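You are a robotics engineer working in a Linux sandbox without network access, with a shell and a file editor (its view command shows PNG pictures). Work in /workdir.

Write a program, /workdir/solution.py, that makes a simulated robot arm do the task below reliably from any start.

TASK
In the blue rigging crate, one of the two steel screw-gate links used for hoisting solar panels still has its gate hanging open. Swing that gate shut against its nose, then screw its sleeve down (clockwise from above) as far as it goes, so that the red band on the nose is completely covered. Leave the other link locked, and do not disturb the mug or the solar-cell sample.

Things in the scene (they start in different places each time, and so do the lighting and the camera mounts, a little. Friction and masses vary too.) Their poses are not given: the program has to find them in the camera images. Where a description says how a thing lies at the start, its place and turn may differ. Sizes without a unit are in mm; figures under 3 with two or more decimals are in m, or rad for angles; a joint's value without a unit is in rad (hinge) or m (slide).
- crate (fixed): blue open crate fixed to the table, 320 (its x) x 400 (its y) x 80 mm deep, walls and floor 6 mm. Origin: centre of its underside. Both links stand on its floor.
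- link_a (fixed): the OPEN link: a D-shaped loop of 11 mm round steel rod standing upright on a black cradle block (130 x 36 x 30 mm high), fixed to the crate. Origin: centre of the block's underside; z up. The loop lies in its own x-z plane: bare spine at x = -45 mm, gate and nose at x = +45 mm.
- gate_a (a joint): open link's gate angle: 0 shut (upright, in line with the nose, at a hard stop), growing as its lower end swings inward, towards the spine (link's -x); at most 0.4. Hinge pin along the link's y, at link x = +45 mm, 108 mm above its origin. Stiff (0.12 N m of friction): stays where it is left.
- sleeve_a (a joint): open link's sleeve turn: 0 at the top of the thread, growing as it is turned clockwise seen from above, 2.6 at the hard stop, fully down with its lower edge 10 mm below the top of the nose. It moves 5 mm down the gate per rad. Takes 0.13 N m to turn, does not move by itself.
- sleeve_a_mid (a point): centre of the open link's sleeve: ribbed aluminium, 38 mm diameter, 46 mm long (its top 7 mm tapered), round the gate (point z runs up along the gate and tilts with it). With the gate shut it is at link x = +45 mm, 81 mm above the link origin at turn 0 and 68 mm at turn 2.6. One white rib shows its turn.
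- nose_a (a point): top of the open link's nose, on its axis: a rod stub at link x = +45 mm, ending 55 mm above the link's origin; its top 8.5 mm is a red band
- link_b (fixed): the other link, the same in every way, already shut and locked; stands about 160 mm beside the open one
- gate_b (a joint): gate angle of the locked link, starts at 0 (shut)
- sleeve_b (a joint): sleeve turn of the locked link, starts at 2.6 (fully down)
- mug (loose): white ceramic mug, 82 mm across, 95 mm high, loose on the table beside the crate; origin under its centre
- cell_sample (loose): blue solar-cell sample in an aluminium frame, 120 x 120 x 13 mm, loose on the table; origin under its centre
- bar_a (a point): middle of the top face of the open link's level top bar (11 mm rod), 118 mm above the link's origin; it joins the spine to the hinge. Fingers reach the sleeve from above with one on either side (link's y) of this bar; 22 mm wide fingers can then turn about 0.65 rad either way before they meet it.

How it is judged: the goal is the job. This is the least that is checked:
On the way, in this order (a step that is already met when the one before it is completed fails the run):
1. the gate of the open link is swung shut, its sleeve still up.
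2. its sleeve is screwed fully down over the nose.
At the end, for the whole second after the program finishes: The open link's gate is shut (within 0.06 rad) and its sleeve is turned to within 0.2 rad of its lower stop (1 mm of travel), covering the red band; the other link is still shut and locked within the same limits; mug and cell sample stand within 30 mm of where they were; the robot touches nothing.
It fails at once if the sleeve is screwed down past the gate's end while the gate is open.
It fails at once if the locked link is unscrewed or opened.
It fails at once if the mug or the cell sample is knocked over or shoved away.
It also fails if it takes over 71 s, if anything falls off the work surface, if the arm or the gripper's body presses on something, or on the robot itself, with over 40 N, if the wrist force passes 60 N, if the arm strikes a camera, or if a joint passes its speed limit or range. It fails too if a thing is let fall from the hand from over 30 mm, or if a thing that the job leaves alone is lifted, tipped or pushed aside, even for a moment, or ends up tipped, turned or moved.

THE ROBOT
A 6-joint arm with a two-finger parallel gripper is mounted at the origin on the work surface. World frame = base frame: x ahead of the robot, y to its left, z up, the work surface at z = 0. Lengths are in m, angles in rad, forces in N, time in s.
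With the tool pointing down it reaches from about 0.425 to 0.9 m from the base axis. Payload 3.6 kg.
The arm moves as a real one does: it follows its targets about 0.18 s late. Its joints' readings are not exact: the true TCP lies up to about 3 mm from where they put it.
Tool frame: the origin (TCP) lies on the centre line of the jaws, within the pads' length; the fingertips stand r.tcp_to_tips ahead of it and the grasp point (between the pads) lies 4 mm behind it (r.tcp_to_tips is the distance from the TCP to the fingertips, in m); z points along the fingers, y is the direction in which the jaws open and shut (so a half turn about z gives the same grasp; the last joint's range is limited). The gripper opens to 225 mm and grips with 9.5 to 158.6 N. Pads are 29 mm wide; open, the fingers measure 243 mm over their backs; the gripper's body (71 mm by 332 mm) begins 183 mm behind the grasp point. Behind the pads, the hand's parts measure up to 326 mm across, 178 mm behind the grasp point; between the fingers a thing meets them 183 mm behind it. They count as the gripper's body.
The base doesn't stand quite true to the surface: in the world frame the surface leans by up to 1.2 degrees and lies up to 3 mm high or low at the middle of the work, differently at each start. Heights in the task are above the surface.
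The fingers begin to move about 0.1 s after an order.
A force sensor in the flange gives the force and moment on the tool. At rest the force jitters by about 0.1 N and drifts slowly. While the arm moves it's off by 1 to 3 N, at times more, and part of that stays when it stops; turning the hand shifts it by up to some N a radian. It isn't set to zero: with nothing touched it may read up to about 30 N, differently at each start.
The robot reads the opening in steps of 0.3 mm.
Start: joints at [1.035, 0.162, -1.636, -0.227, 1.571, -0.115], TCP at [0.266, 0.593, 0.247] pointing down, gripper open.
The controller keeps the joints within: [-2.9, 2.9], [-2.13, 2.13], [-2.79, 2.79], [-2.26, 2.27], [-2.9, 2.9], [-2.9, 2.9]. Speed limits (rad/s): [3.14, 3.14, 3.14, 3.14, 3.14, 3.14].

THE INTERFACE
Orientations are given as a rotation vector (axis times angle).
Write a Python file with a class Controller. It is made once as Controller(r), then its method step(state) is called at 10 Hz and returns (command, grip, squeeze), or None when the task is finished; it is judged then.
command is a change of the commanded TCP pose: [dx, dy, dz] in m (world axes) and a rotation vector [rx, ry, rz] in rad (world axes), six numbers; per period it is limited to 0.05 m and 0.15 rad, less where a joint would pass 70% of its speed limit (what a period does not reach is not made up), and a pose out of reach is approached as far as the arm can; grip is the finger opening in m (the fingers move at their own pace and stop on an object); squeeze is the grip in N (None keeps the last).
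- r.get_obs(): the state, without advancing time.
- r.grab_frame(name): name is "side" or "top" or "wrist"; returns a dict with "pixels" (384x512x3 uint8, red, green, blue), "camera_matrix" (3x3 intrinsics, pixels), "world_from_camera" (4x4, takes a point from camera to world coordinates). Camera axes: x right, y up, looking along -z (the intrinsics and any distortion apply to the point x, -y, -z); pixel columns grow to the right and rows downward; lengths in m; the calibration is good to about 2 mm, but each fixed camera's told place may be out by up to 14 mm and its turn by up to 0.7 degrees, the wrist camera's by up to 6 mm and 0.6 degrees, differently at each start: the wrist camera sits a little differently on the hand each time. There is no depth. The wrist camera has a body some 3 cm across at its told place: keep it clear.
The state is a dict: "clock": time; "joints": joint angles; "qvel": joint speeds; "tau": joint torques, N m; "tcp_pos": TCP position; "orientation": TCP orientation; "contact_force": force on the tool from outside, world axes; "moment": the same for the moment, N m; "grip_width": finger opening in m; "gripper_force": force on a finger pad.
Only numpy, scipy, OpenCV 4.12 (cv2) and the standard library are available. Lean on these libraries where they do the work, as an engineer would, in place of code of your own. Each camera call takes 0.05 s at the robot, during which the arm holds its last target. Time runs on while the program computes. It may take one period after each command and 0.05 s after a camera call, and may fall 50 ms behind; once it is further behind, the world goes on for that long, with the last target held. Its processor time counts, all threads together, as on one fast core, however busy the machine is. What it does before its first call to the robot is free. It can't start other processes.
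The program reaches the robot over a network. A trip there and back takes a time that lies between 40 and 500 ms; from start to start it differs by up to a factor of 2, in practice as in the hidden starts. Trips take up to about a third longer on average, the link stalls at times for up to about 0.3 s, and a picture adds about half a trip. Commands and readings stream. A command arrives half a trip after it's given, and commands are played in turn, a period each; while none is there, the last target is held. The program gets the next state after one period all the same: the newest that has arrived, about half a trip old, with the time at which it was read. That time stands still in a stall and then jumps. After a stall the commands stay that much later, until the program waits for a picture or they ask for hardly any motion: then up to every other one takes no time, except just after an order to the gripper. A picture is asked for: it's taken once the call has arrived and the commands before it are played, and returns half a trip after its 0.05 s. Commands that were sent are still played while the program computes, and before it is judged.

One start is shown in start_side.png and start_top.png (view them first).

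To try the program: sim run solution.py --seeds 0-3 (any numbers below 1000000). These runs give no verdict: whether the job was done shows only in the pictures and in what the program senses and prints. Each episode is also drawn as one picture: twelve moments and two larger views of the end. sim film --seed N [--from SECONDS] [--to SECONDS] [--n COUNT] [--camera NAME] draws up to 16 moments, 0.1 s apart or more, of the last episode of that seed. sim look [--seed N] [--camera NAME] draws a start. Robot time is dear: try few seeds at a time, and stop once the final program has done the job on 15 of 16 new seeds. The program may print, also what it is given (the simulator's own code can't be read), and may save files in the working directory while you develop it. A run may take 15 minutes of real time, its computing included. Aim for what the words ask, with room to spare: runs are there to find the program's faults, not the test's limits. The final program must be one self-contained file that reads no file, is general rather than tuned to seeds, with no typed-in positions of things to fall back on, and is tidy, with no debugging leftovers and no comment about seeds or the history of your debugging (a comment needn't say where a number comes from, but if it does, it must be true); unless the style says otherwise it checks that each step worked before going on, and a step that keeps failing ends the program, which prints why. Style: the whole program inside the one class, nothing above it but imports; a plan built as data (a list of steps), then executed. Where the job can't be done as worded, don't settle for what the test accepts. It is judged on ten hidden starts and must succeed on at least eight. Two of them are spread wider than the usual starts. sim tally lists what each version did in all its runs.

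View /workdir/start_side.png

View /workdir/start_top.png

```bash
cd /workdir; ls -la; sim --help; sim run --help; sim look --help; sim film --help; nproc; python3 -V
```

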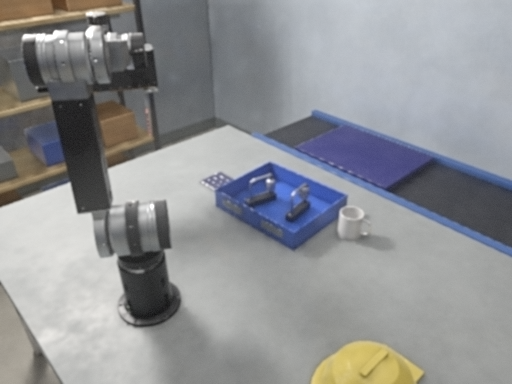

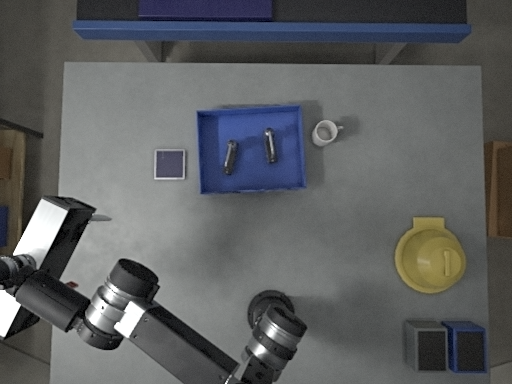

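```text
total 500
drwxr-xr-x  3 agent agent   4096 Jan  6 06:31 .
drwxr-xr-x 23 root  root    4096 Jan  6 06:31 ..
drwxr-xr-x  2 agent agent   4096 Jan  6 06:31 pics
-rw-r--r--  1 agent agent 236522 Jan  1  1970 start_side.png
-rw-r--r--  1 agent agent 258862 Jan  1  1970 start_top.png
usage: sim [-h] {run,look,film,tally} ...

positional arguments:
  {run,look,film,tally}

options:
  -h, --help            show this help message and exit
usage: sim run [-h] [--seeds SEEDS] [--film] program

positional arguments:
  program

options:
  -h, --help     show this help message and exit
  --seeds SEEDS
  --film
usage: sim look [-h] [--seed SEED] [--camera CAMERA]

options:
  -h, --help       show this help message and exit
  --seed SEED
  --camera CAMERA
usage: sim film [-h] [--seed SEED] [--from START] [--to STOP] [--n N]
                [--camera CAMERA]

options:
  -h, --help       show this help message and exit
  --seed SEED
  --from START
  --to STOP
  --n N
  --camera CAMERA
4
Python 3.13.15
```

```bash
cd /workdir; sim look --seed 0 --camera wrist; for s in 1 2 3 4 5 6; do sim look --seed $s --camera top; done; ls -la pics; python3 -c "import scipy, cv2, numpy; print(scipy.__version__, cv2.__version__, numpy.__version__)"; pip list 2>/dev/null
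```

```text
picture: /workdir/pics/look_1.png
picture: /workdir/pics/look_2.png
picture: /workdir/pics/look_3.png
picture: /workdir/pics/look_4.png
picture: /workdir/pics/look_5.png
picture: /workdir/pics/look_6.png
picture: /workdir/pics/look_7.png
total 1792
drwxr-xr-x 2 agent agent   4096 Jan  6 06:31 .
drwxr-xr-x 3 agent agent   4096 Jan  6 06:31 ..
-rw-r--r-- 1 agent agent 254067 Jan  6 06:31 look_1.png
-rw-r--r-- 1 agent agent 258583 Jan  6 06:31 look_2.png
-rw-r--r-- 1 agent agent 262398 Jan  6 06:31 look_3.png
-rw-r--r-- 1 agent agent 261088 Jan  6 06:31 look_4.png
-rw-r--r-- 1 agent agent 257207 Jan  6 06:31 look_5.png
-rw-r--r-- 1 agent agent 259354 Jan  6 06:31 look_6.png
-rw-r--r-- 1 agent agent 257149 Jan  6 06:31 look_7.png
1.16.1 4.12.0 2.3.5
```

```bash
cd /workdir; python3 -c "
import cv2,numpy as np
im=[cv2.imread(f'pics/look_{i}.png') for i in range(2,8)]
print(im[0].shape)
cv2.imwrite('m.png',np.vstack([np.hstack(im[:3]),np.hstack(im[3:])]))"
```

View /workdir/m.png

View /workdir/pics/look_1.png

```text
(384, 512, 3)
```

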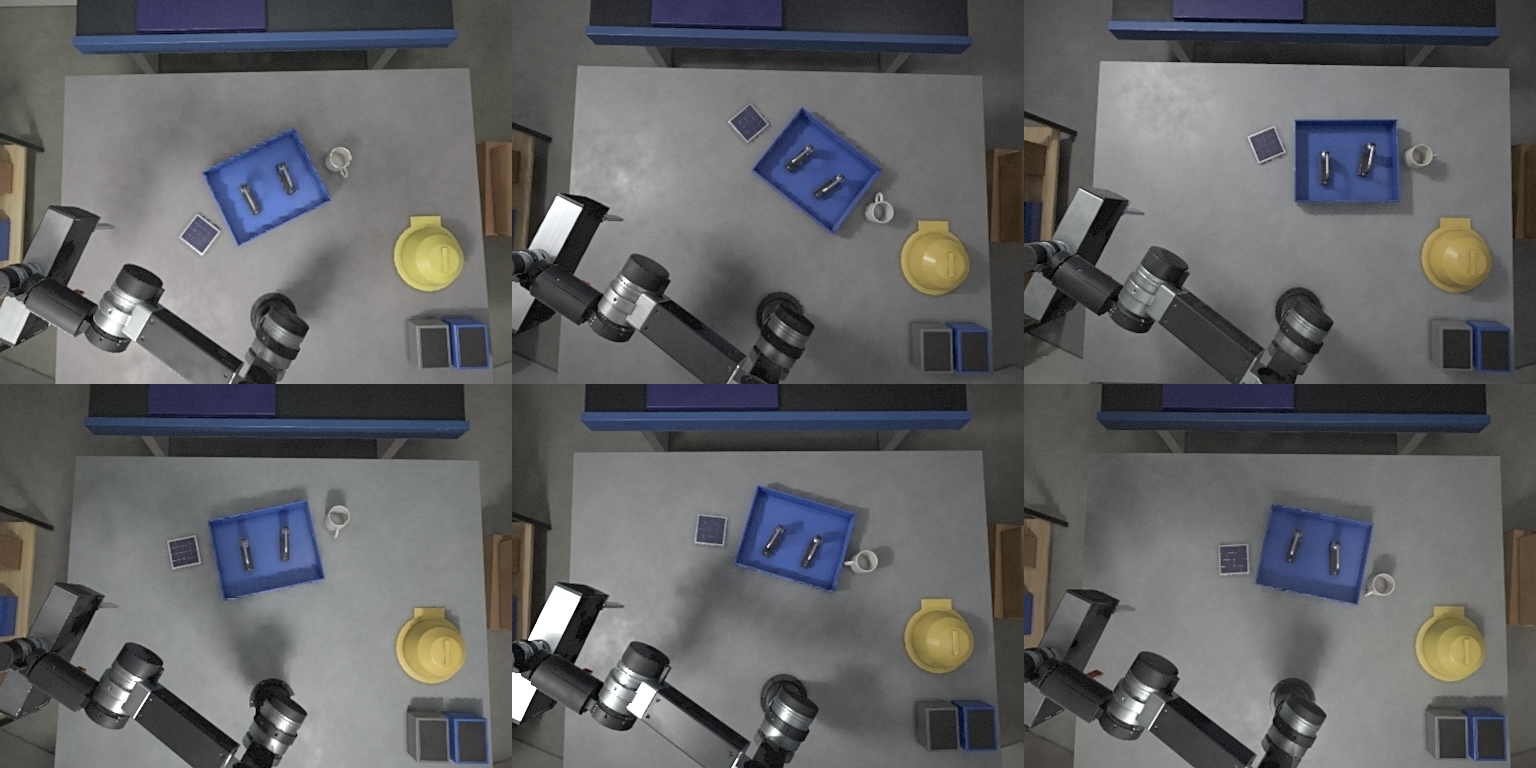

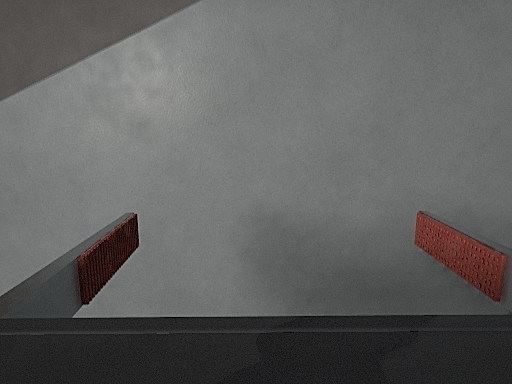

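```bash
cd /workdir; mkdir -p d; cat > p0.py <<'E'
import numpy as np, cv2, pickle
from scipy.spatial.transform import Rotation as R
np.set_printoptions(precision=4,suppress=True)
class Controller:
    def __init__(s,r):
        s.r=r; s.g=s.run()
    def step(s,st):
        s.st=st
        return next(s.g,None)
    def run(s):
        r=s.r
        print(s.st, r.tcp_to_tips, [a for a in dir(r) if a[0]!='_'])
        T=np.eye(4);T[:3,:3]=R.from_rotvec(s.st['orientation']).as_matrix();T[:3,3]=s.st['tcp_pos']
        print(T)
        for n in ['top','side','wrist']:
            f=r.grab_frame(n); print(n,{k:v for k,v in f.items() if k!='pixels'}, r.get_obs()['clock'])
        print(np.linalg.inv(T)@f['world_from_camera'])
        yield np.zeros(6),0.225,None
E
sim run p0.py --seeds 0
```

```text
seed 0: ran (1.81 s)
  peaks (forces smoothed over 0.04 s; joint_speed as a share of its limit): {'wrist_N': 0.28, 'joint_speed': 0.0}
  printed:
    {'clock': 0.0, 'joints': array([ 1.0347,  0.1618, -1.6363, -0.2264,  1.5708, -0.1154]), 'qvel': array([ 0.0008, -0.0005, -0.0017, -0.0001, -0.0013,  0.0001]), 'tau': array([ -0.2257, -51.4088,  40.6992, -11.032 ,  -0.0254,   0.0026]), 'tcp_pos': array([0.2654, 0.5931, 0.2461]), 'orientation': array([ 2.636 ,  1.7083, -0.0013]), 'contact_force': array([  6.8455,  13.2329, -22.17  ]), 'moment': array([ 0.3101, -0.3964, -0.1393]), 'gripper_force': 0.0, 'grip_width': 0.224924} 0.008 ['Unreachable', 'get_obs', 'grab_frame', 'tcp_to_tips']
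    [[ 0.4085  0.9128 -0.0005  0.2654]
     [ 0.9128 -0.4085 -0.0008  0.5931]
     [-0.0009 -0.0001 -1.      0.2461]
     [ 0.      0.      0.      1.    ]]
    top {'camera_matrix': array([[350.5261,   0.    , 257.9803],
           [  0.    , 350.5261, 189.8053],
           [  0.    ,   0.    ,   1.    ]]), 'world_from_camera': array([[-0.013 ,  0.9966, -0.0809,  0.3886],
           [-0.9999, -0.0138, -0.009 ,  0.0317],
           [-0.0101,  0.0808,  0.9967,  1.3998],
           [ 0.    ,  0.    ,  0.    ,  1.    ]])} 0.1
    side {'camera_matrix': array([[437.686 ,   0.    , 257.8645],
           [  0.    , 437.686 , 198.7305],
           [  0.    ,   0.    ,   1.    ]]), 'world_from_camera': array([[ 0.7346,  0.3738, -0.5663, -0.3798],
           [-0.6785,  0.3965, -0.6184, -0.9005],
           [-0.0067,  0.8385,  0.5448,  0.9248],
           [ 0.    ,  0.    ,  0.    ,  1.    ]])} 0.225
    wrist {'camera_matrix': array([[371.8939,   0.    , 248.4978],
           [  0.    , 371.8939, 197.2042],
           [  0.    ,   0.    ,   1.    ]]), 'world_from_camera': array([[ 0.9125,  0.4011,  0.0799,  0.2792],
           [-0.409 ,  0.8947,  0.1795,  0.6768],
           [ 0.0005, -0.1964,  0.9805,  0.5311],
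           [ 0.    ,  0.    ,  0.    ,  1.    ]])} 0.3583
    [[-0.0006  0.9807  0.1956  0.0818]
     [ 1.      0.0007 -0.0005 -0.0216]
     [-0.0006  0.1956 -0.9807 -0.2851]
     [ 0.      0.      0.      1.    ]]
seed 0 drawn, picture: /workdir/pics/film_1_0.png
1 run
```

```bash
cd /workdir; cat > p1.py <<'E'
import numpy as np, cv2, pickle, time
from scipy.spatial.transform import Rotation as R
np.set_printoptions(precision=4,suppress=True)
class Controller:
    def __init__(s,r):
        s.r=r; s.g=s.run(); s.grip=0.225; s.fr=[]; s.log=[]
    def step(s,st):
        s.st=st; s.log.append(st)
        return next(s.g,None)
    def move(s,p,Q,v=0.35,w=1.0):
        d=p-s.p; rv=(Q*s.Q.inv()).as_rotvec()
        n=int(np.ceil(max(np.linalg.norm(d)/v*15,np.linalg.norm(rv)/w*15,3)))
        u=np.linspace(0,1,n+1); u=np.diff(3*u**2-2*u**3)
        for k in u: yield np.r_[d*k,rv*k],s.grip,None
        s.p=p;s.Q=Q
    def wait(s,n):
        for i in range(n): yield np.zeros(6),s.grip,None
    def snap(s,name='wrist'):
        f=s.r.grab_frame(name); f['st']=s.r.get_obs(); f['name']=name; s.fr.append(f); return f
    def down(s,yaw): return R.from_euler('z',yaw)*R.from_euler('x',np.pi)
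    def run(s):
        s.p=s.st['tcp_pos'].copy(); s.Q=R.from_rotvec(s.st['orientation'])
        f=s.snap('top'); s.snap('side'); s.snap()
        hsv=cv2.cvtColor(f['pixels'],cv2.COLOR_RGB2HSV)
        m=cv2.inRange(hsv,(100,110,40),(125,255,255))
        K=f['camera_matrix'];T=f['world_from_camera']
        best=None
        for c in cv2.findContours(m,cv2.RETR_EXTERNAL,cv2.CHAIN_APPROX_NONE)[0]:
            u=c[:,0].astype(float); d=np.c_[(u[:,0]-K[0,2])/K[0,0],-(u[:,1]-K[1,2])/K[1,1],-np.ones(len(u))]@T[:3,:3].T
            P=T[:3,3]+d*((0.08-T[2,3])/d[:,2])[:,None]
            rc=cv2.minAreaRect(P[:,:2].astype(np.float32)); e=abs(min(rc[1])-.32)+abs(max(rc[1])-.4)
            if best is None or e<best[0]: best=(e,rc)
        print(best); rc=best[1]; c=np.array([*rc[0],0]); yaw=np.radians(rc[2])+(0 if rc[1][0]<rc[1][1] else np.pi/2)
        yaw=(yaw+np.pi/2)%np.pi-np.pi/2
        Z=R.from_euler('z',yaw)
        views=[([0,0,.22],0,[0,0,0]),([0,0,.17],0,[0,0,0]),([0,.08,.17],0,[0,0,0]),([0,.08,.17],-1.57,[0,0,0]),([0,-.08,.17],1.57,[0,0,0]),
               ([0,.15,.2],1.57,[-.5,0,0]),([0,-.15,.2],-1.57,[.5,0,0]),([.1,0,.22],0,[0,.5,0])]
        for p,y,t in views:
            yield from s.move(c+Z.apply(p),Z*R.from_rotvec(t)*s.down(y))
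            yield from s.wait(5)
            s.snap(); st=s.r.get_obs()
            print(round(st['clock'],2),st['tcp_pos']-s.p,(R.from_rotvec(st['orientation'])*s.Q.inv()).as_rotvec(),st['joints'],st['contact_force'],st['moment'])
        pickle.dump((s.fr,s.log),open('d/s_%04d.pk'%(c[0]*1e4),'wb'))
E
sim run p1.py --seeds 0-1; ls d
```

```text
seed 0: ran (26.1 s)
  peaks (forces smoothed over 0.04 s; joint_speed as a share of its limit): {'wrist_N': 5.0, 'joint_speed': 0.46}
  printed:
    (0.006834388971328764, ((0.6109122633934021, -0.07643476128578186), (0.39503365755081177, 0.3181319534778595), 57.84492111206055))
    4.28 [0.0003 0.0005 0.0006] [-0.0004 -0.0014  0.0001] [-0.2454  0.0991 -1.7878 -0.3176  1.5708  0.3157] [ 12.6128   3.4302 -22.1596] [ 0.0321 -0.249  -0.0589]
    5.21 [0.0007 0.0003 0.0013] [-0.0005 -0.0021  0.0001] [-0.2455  0.145  -1.8901 -0.4664  1.5708  0.3157] [ 12.8327   2.5238 -21.8025] [ 0.0004 -0.2366 -0.0485]
    6.23 [ 0.0001 -0.0004  0.0005] [-0.0018 -0.0009 -0.0004] [-0.1277  0.228  -1.7874 -0.4457  1.5691  0.4339] [ 12.5878   2.6675 -22.0819] [-0.0112 -0.253  -0.0625]
    9.27 [0.0001 0.0003 0.0005] [-0.0007  0.0007  0.    ] [-0.127   0.229  -1.7849 -0.4425  1.57    2.0042] [  2.6435  -2.4716 -22.0112] [ 0.115   0.0546 -0.0001]
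    14.69 [0.0001 0.0002 0.0005] [ 0.0007 -0.0005 -0.0001] [-0.3765  0.0798 -1.9663 -0.4756  1.5717 -1.3852] [  7.875   13.251  -22.1108] [ 0.3017 -0.3954 -0.1374]
    16.32 [ 0.0001 -0.0001  0.0009] [ 0.0021 -0.0014 -0.0003] [ 0.1613  0.5908 -1.0393  0.2854  1.2047 -0.7828] [  6.8655  11.8051 -25.5743] [ 2.0683 -1.5649 -0.1376]
    21.74 [0.0001 0.0003 0.0005] [-0.0007  0.0007  0.    ] [-0.8212  0.0114 -1.9837 -0.2848  2.0516  1.2758] [  3.6033  -0.5468 -25.5978] [-1.6467  1.2159  0.0006]
    24.77 [0.0002 0.0002 0.0007] [-0.0005 -0.0013 -0.0008] [-0.3456  0.932  -0.2473  0.8802  1.6739  0.1906] [ 11.0225   3.7066 -25.3158] [-1.189  -2.0185 -0.2123]
seed 1: ran (25.49 s)
  peaks (forces smoothed over 0.04 s; joint_speed as a share of its limit): {'wrist_N': 4.98, 'joint_speed': 0.39}
  printed:
    (0.01731556773185733, ((0.499225378036499, 0.03848235309123993), (0.3128166198730469, 0.3898678123950958), 25.204181671142578))
    3.62 [0.     0.0002 0.0005] [-0.0001 -0.0008  0.0002] [-0.0726 -0.1755 -2.0489 -0.3034  1.5708 -0.5126] [ -1.579  -12.9126  -5.6463] [-0.0565  0.1052 -0.2091]
    4.55 [0.0008 0.0001 0.0013] [-0.0002 -0.0023 -0.    ] [-0.0728 -0.1245 -2.1634 -0.4704  1.5708 -0.5126] [ -1.1441 -13.4836  -5.2374] [-0.0632  0.1349 -0.2223]
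    5.58 [ 0.0005 -0.0001  0.0005] [ 0.0001 -0.0013  0.0001] [ 0.0766 -0.1818 -2.2104 -0.4591  1.5708 -0.3634] [ -1.3867 -13.6509  -5.3361] [-0.0579  0.1144 -0.2063]
    8.62 [-0.0004  0.0006  0.0003] [0.     0.0001 0.0001] [ 0.0783 -0.1825 -2.2105 -0.4571  1.5708  1.2083] [-6.355  -8.0476 -5.3428] [ 0.0906  0.0503 -0.1391]
    14.05 [-0.     -0.      0.0004] [ 0.0002  0.0007 -0.0001] [-0.204  -0.0406 -2.0895 -0.4774  1.5708 -2.2139] [ 4.0826 -8.0168 -5.7518] [-0.1164 -0.0458 -0.0427]
    15.68 [0.0004 0.0001 0.0006] [ 0.0019  0.0001 -0.    ] [ 0.6046 -0.1482 -2.1667 -0.3594  1.0798 -1.3829] [ 3.2963 -6.6955 -5.0049] [ 1.5113  0.7086 -0.07  ]
    21.12 [0.0001 0.0003 0.0005] [-0.0009 -0.0002  0.0001] [-0.4956  0.3024 -1.4406  0.2414  1.8586  0.5737] [-5.7503 -9.7777 -4.5867] [-1.6253 -0.6924 -0.0431]
    24.17 [0.0011 0.0002 0.0015] [ 0.0005 -0.0032 -0.0002] [ 0.11    0.5072 -1.0345  0.5029  1.4151 -0.2918] [  0.3504 -12.6828  -4.8991] [ 0.6388 -1.5414 -0.181 ]
seed 0 drawn, picture: /workdir/pics/film_3_0.png
seed 1 drawn, picture: /workdir/pics/film_3_1.png
2 run
s_4992.pk
s_6109.pk
```

```bash
cd /workdir; cat > mont.py <<'E'
import pickle,sys,cv2,numpy as np
fr,log=pickle.load(open(sys.argv[1],'rb'))
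im=[f['pixels'][...,::-1] for f in fr[int(sys.argv[3]) if len(sys.argv)>3 else 0:]]
while len(im)%3: im.append(im[0]*0)
cv2.imwrite(sys.argv[2],np.vstack([np.hstack(im[i:i+3]) for i in range(0,len(im),3)]))
E
python3 mont.py d/s_6109.pk m.png 2; python3 mont.py d/s_4992.pk m2.png 2
```

View /workdir/m.png

View /workdir/m2.png

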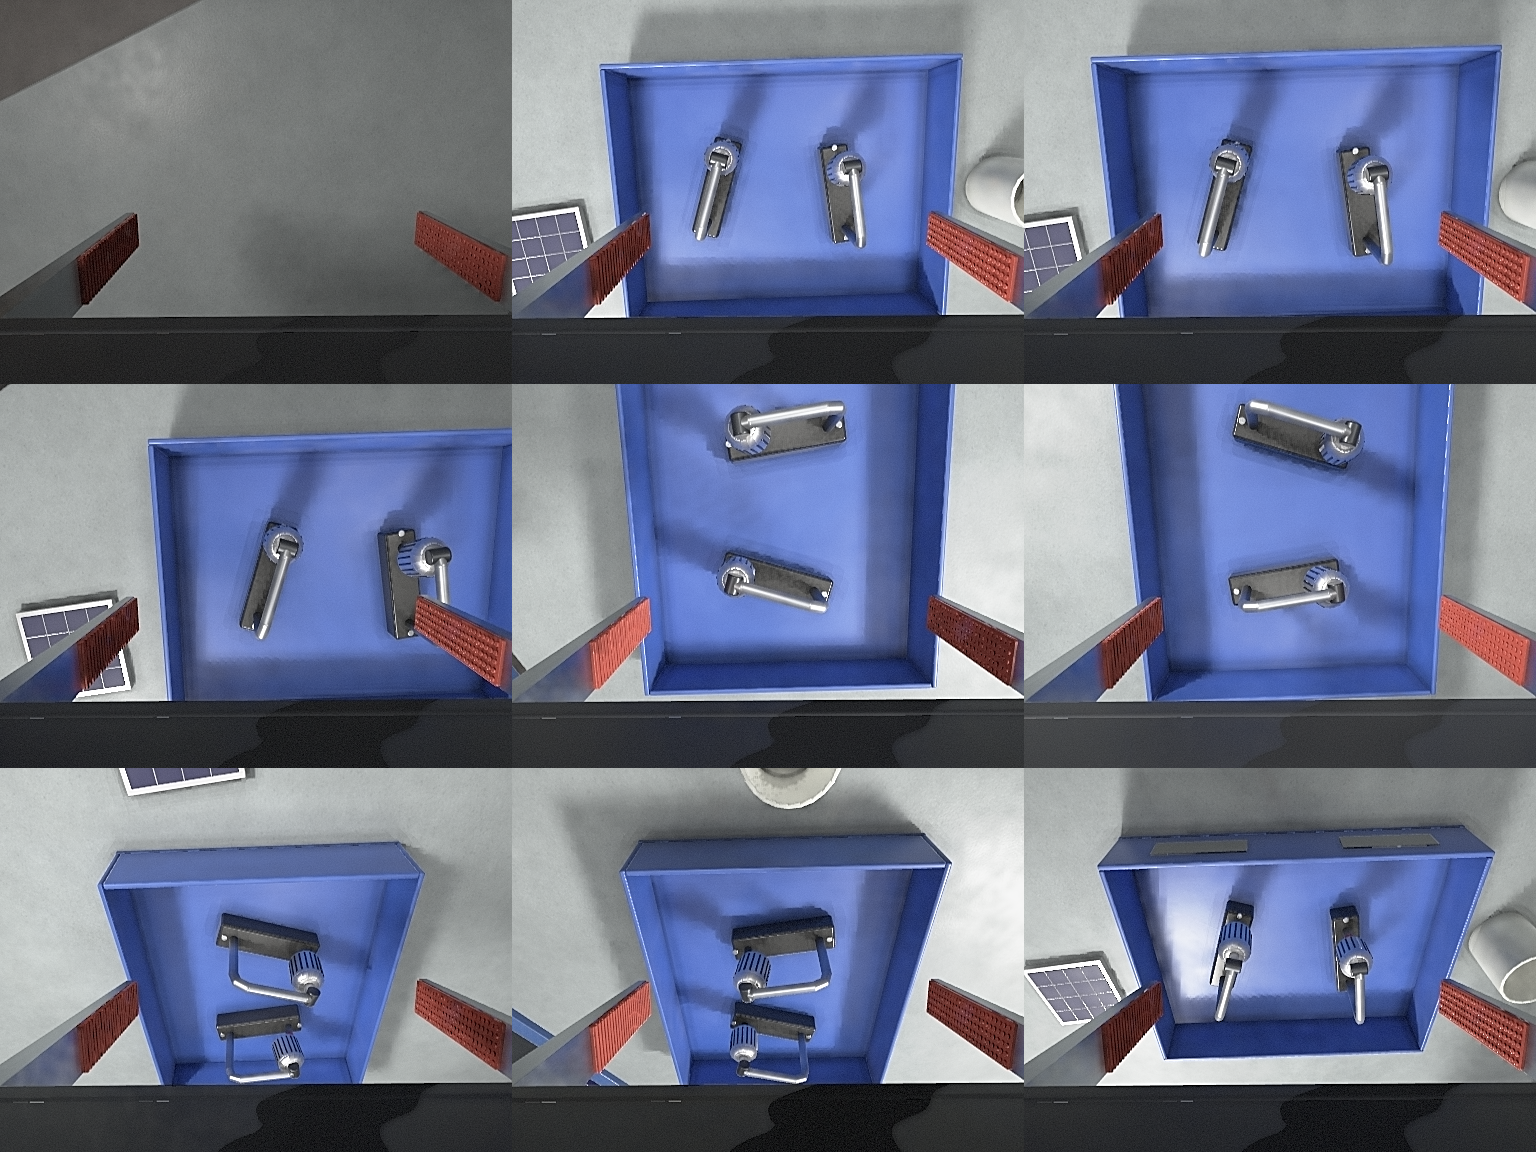

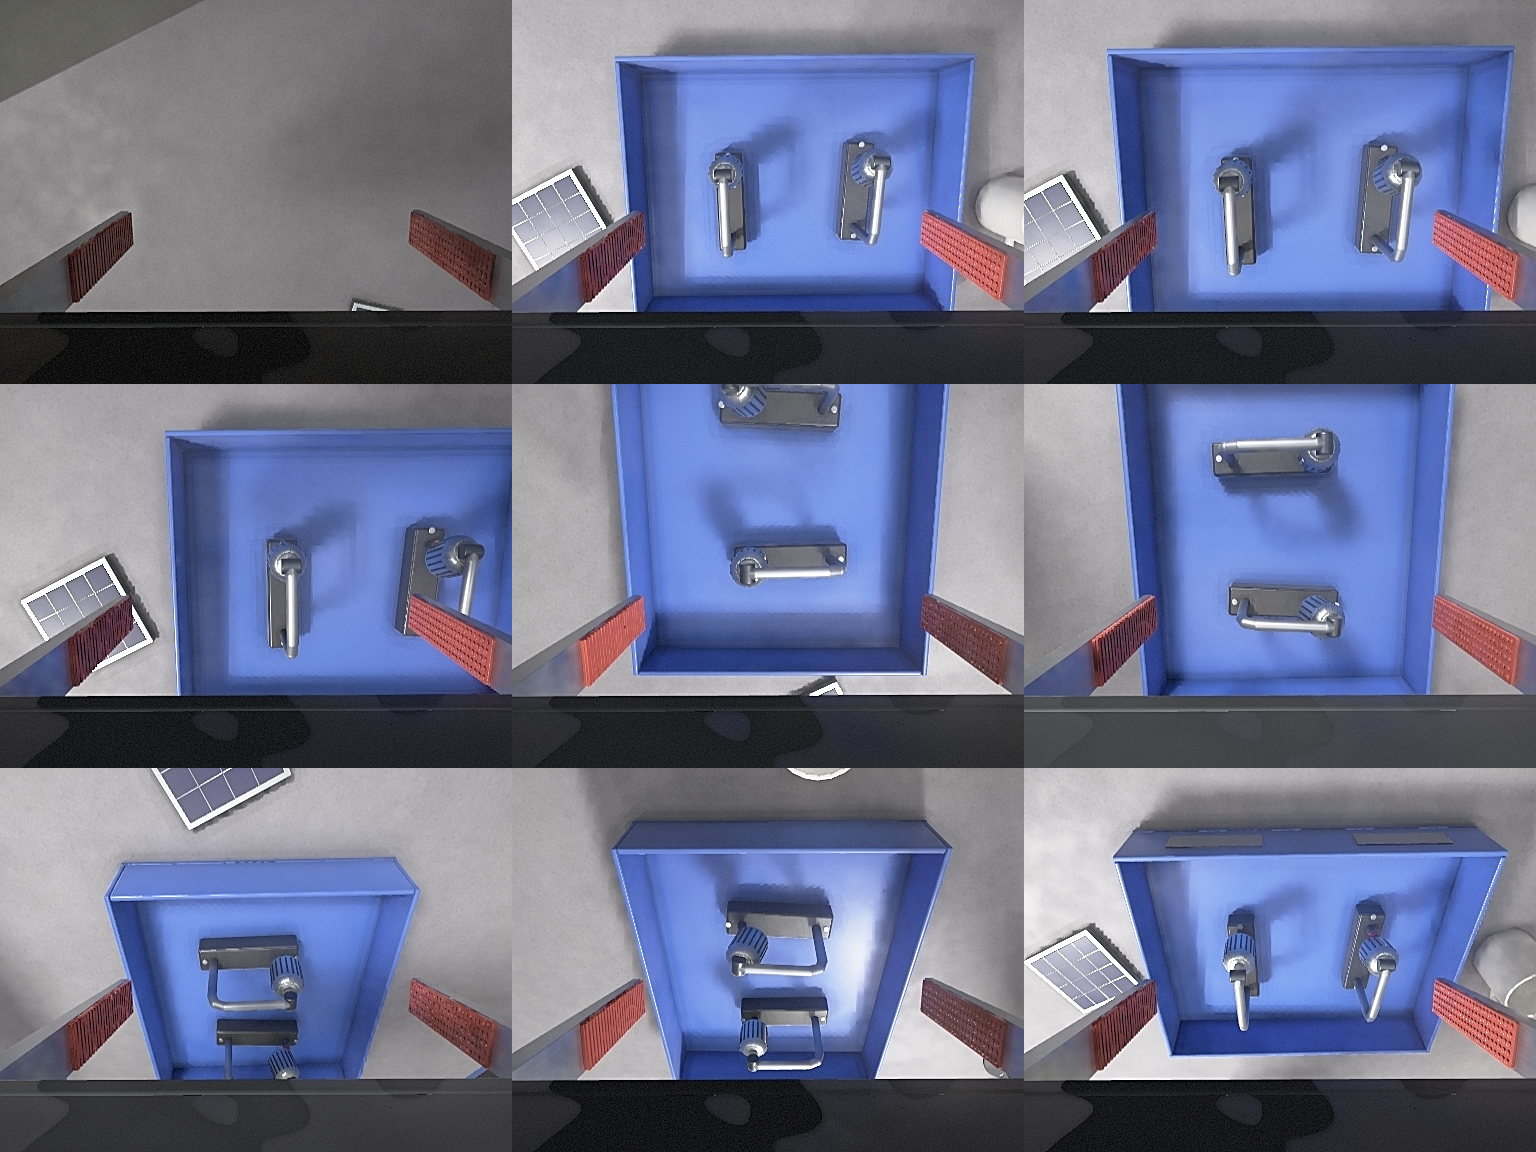

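```bash
cd /workdir; python3 -c "
import pickle,cv2,numpy as np
a=pickle.load(open('d/s_6109.pk','rb'))[0];b=pickle.load(open('d/s_4992.pk','rb'))[0]
def c(f,x,y): return cv2.resize(f['pixels'][y-75:y+75,x-75:x+75,::-1],None,fx=3.4,fy=3.4,interpolation=cv2.INTER_CUBIC)
cv2.imwrite('m.png',np.vstack([np.hstack([c(a[4],340,200),c(a[7],265,200),c(a[8],265,240)]),np.hstack([c(a[9],270,230),c(b[10],350,190),c(b[9],265,190)]),np.hstack([c(b[5],290,210),c(b[5],430,200),c(b[7],260,210)])]))"
```

View /workdir/m.png

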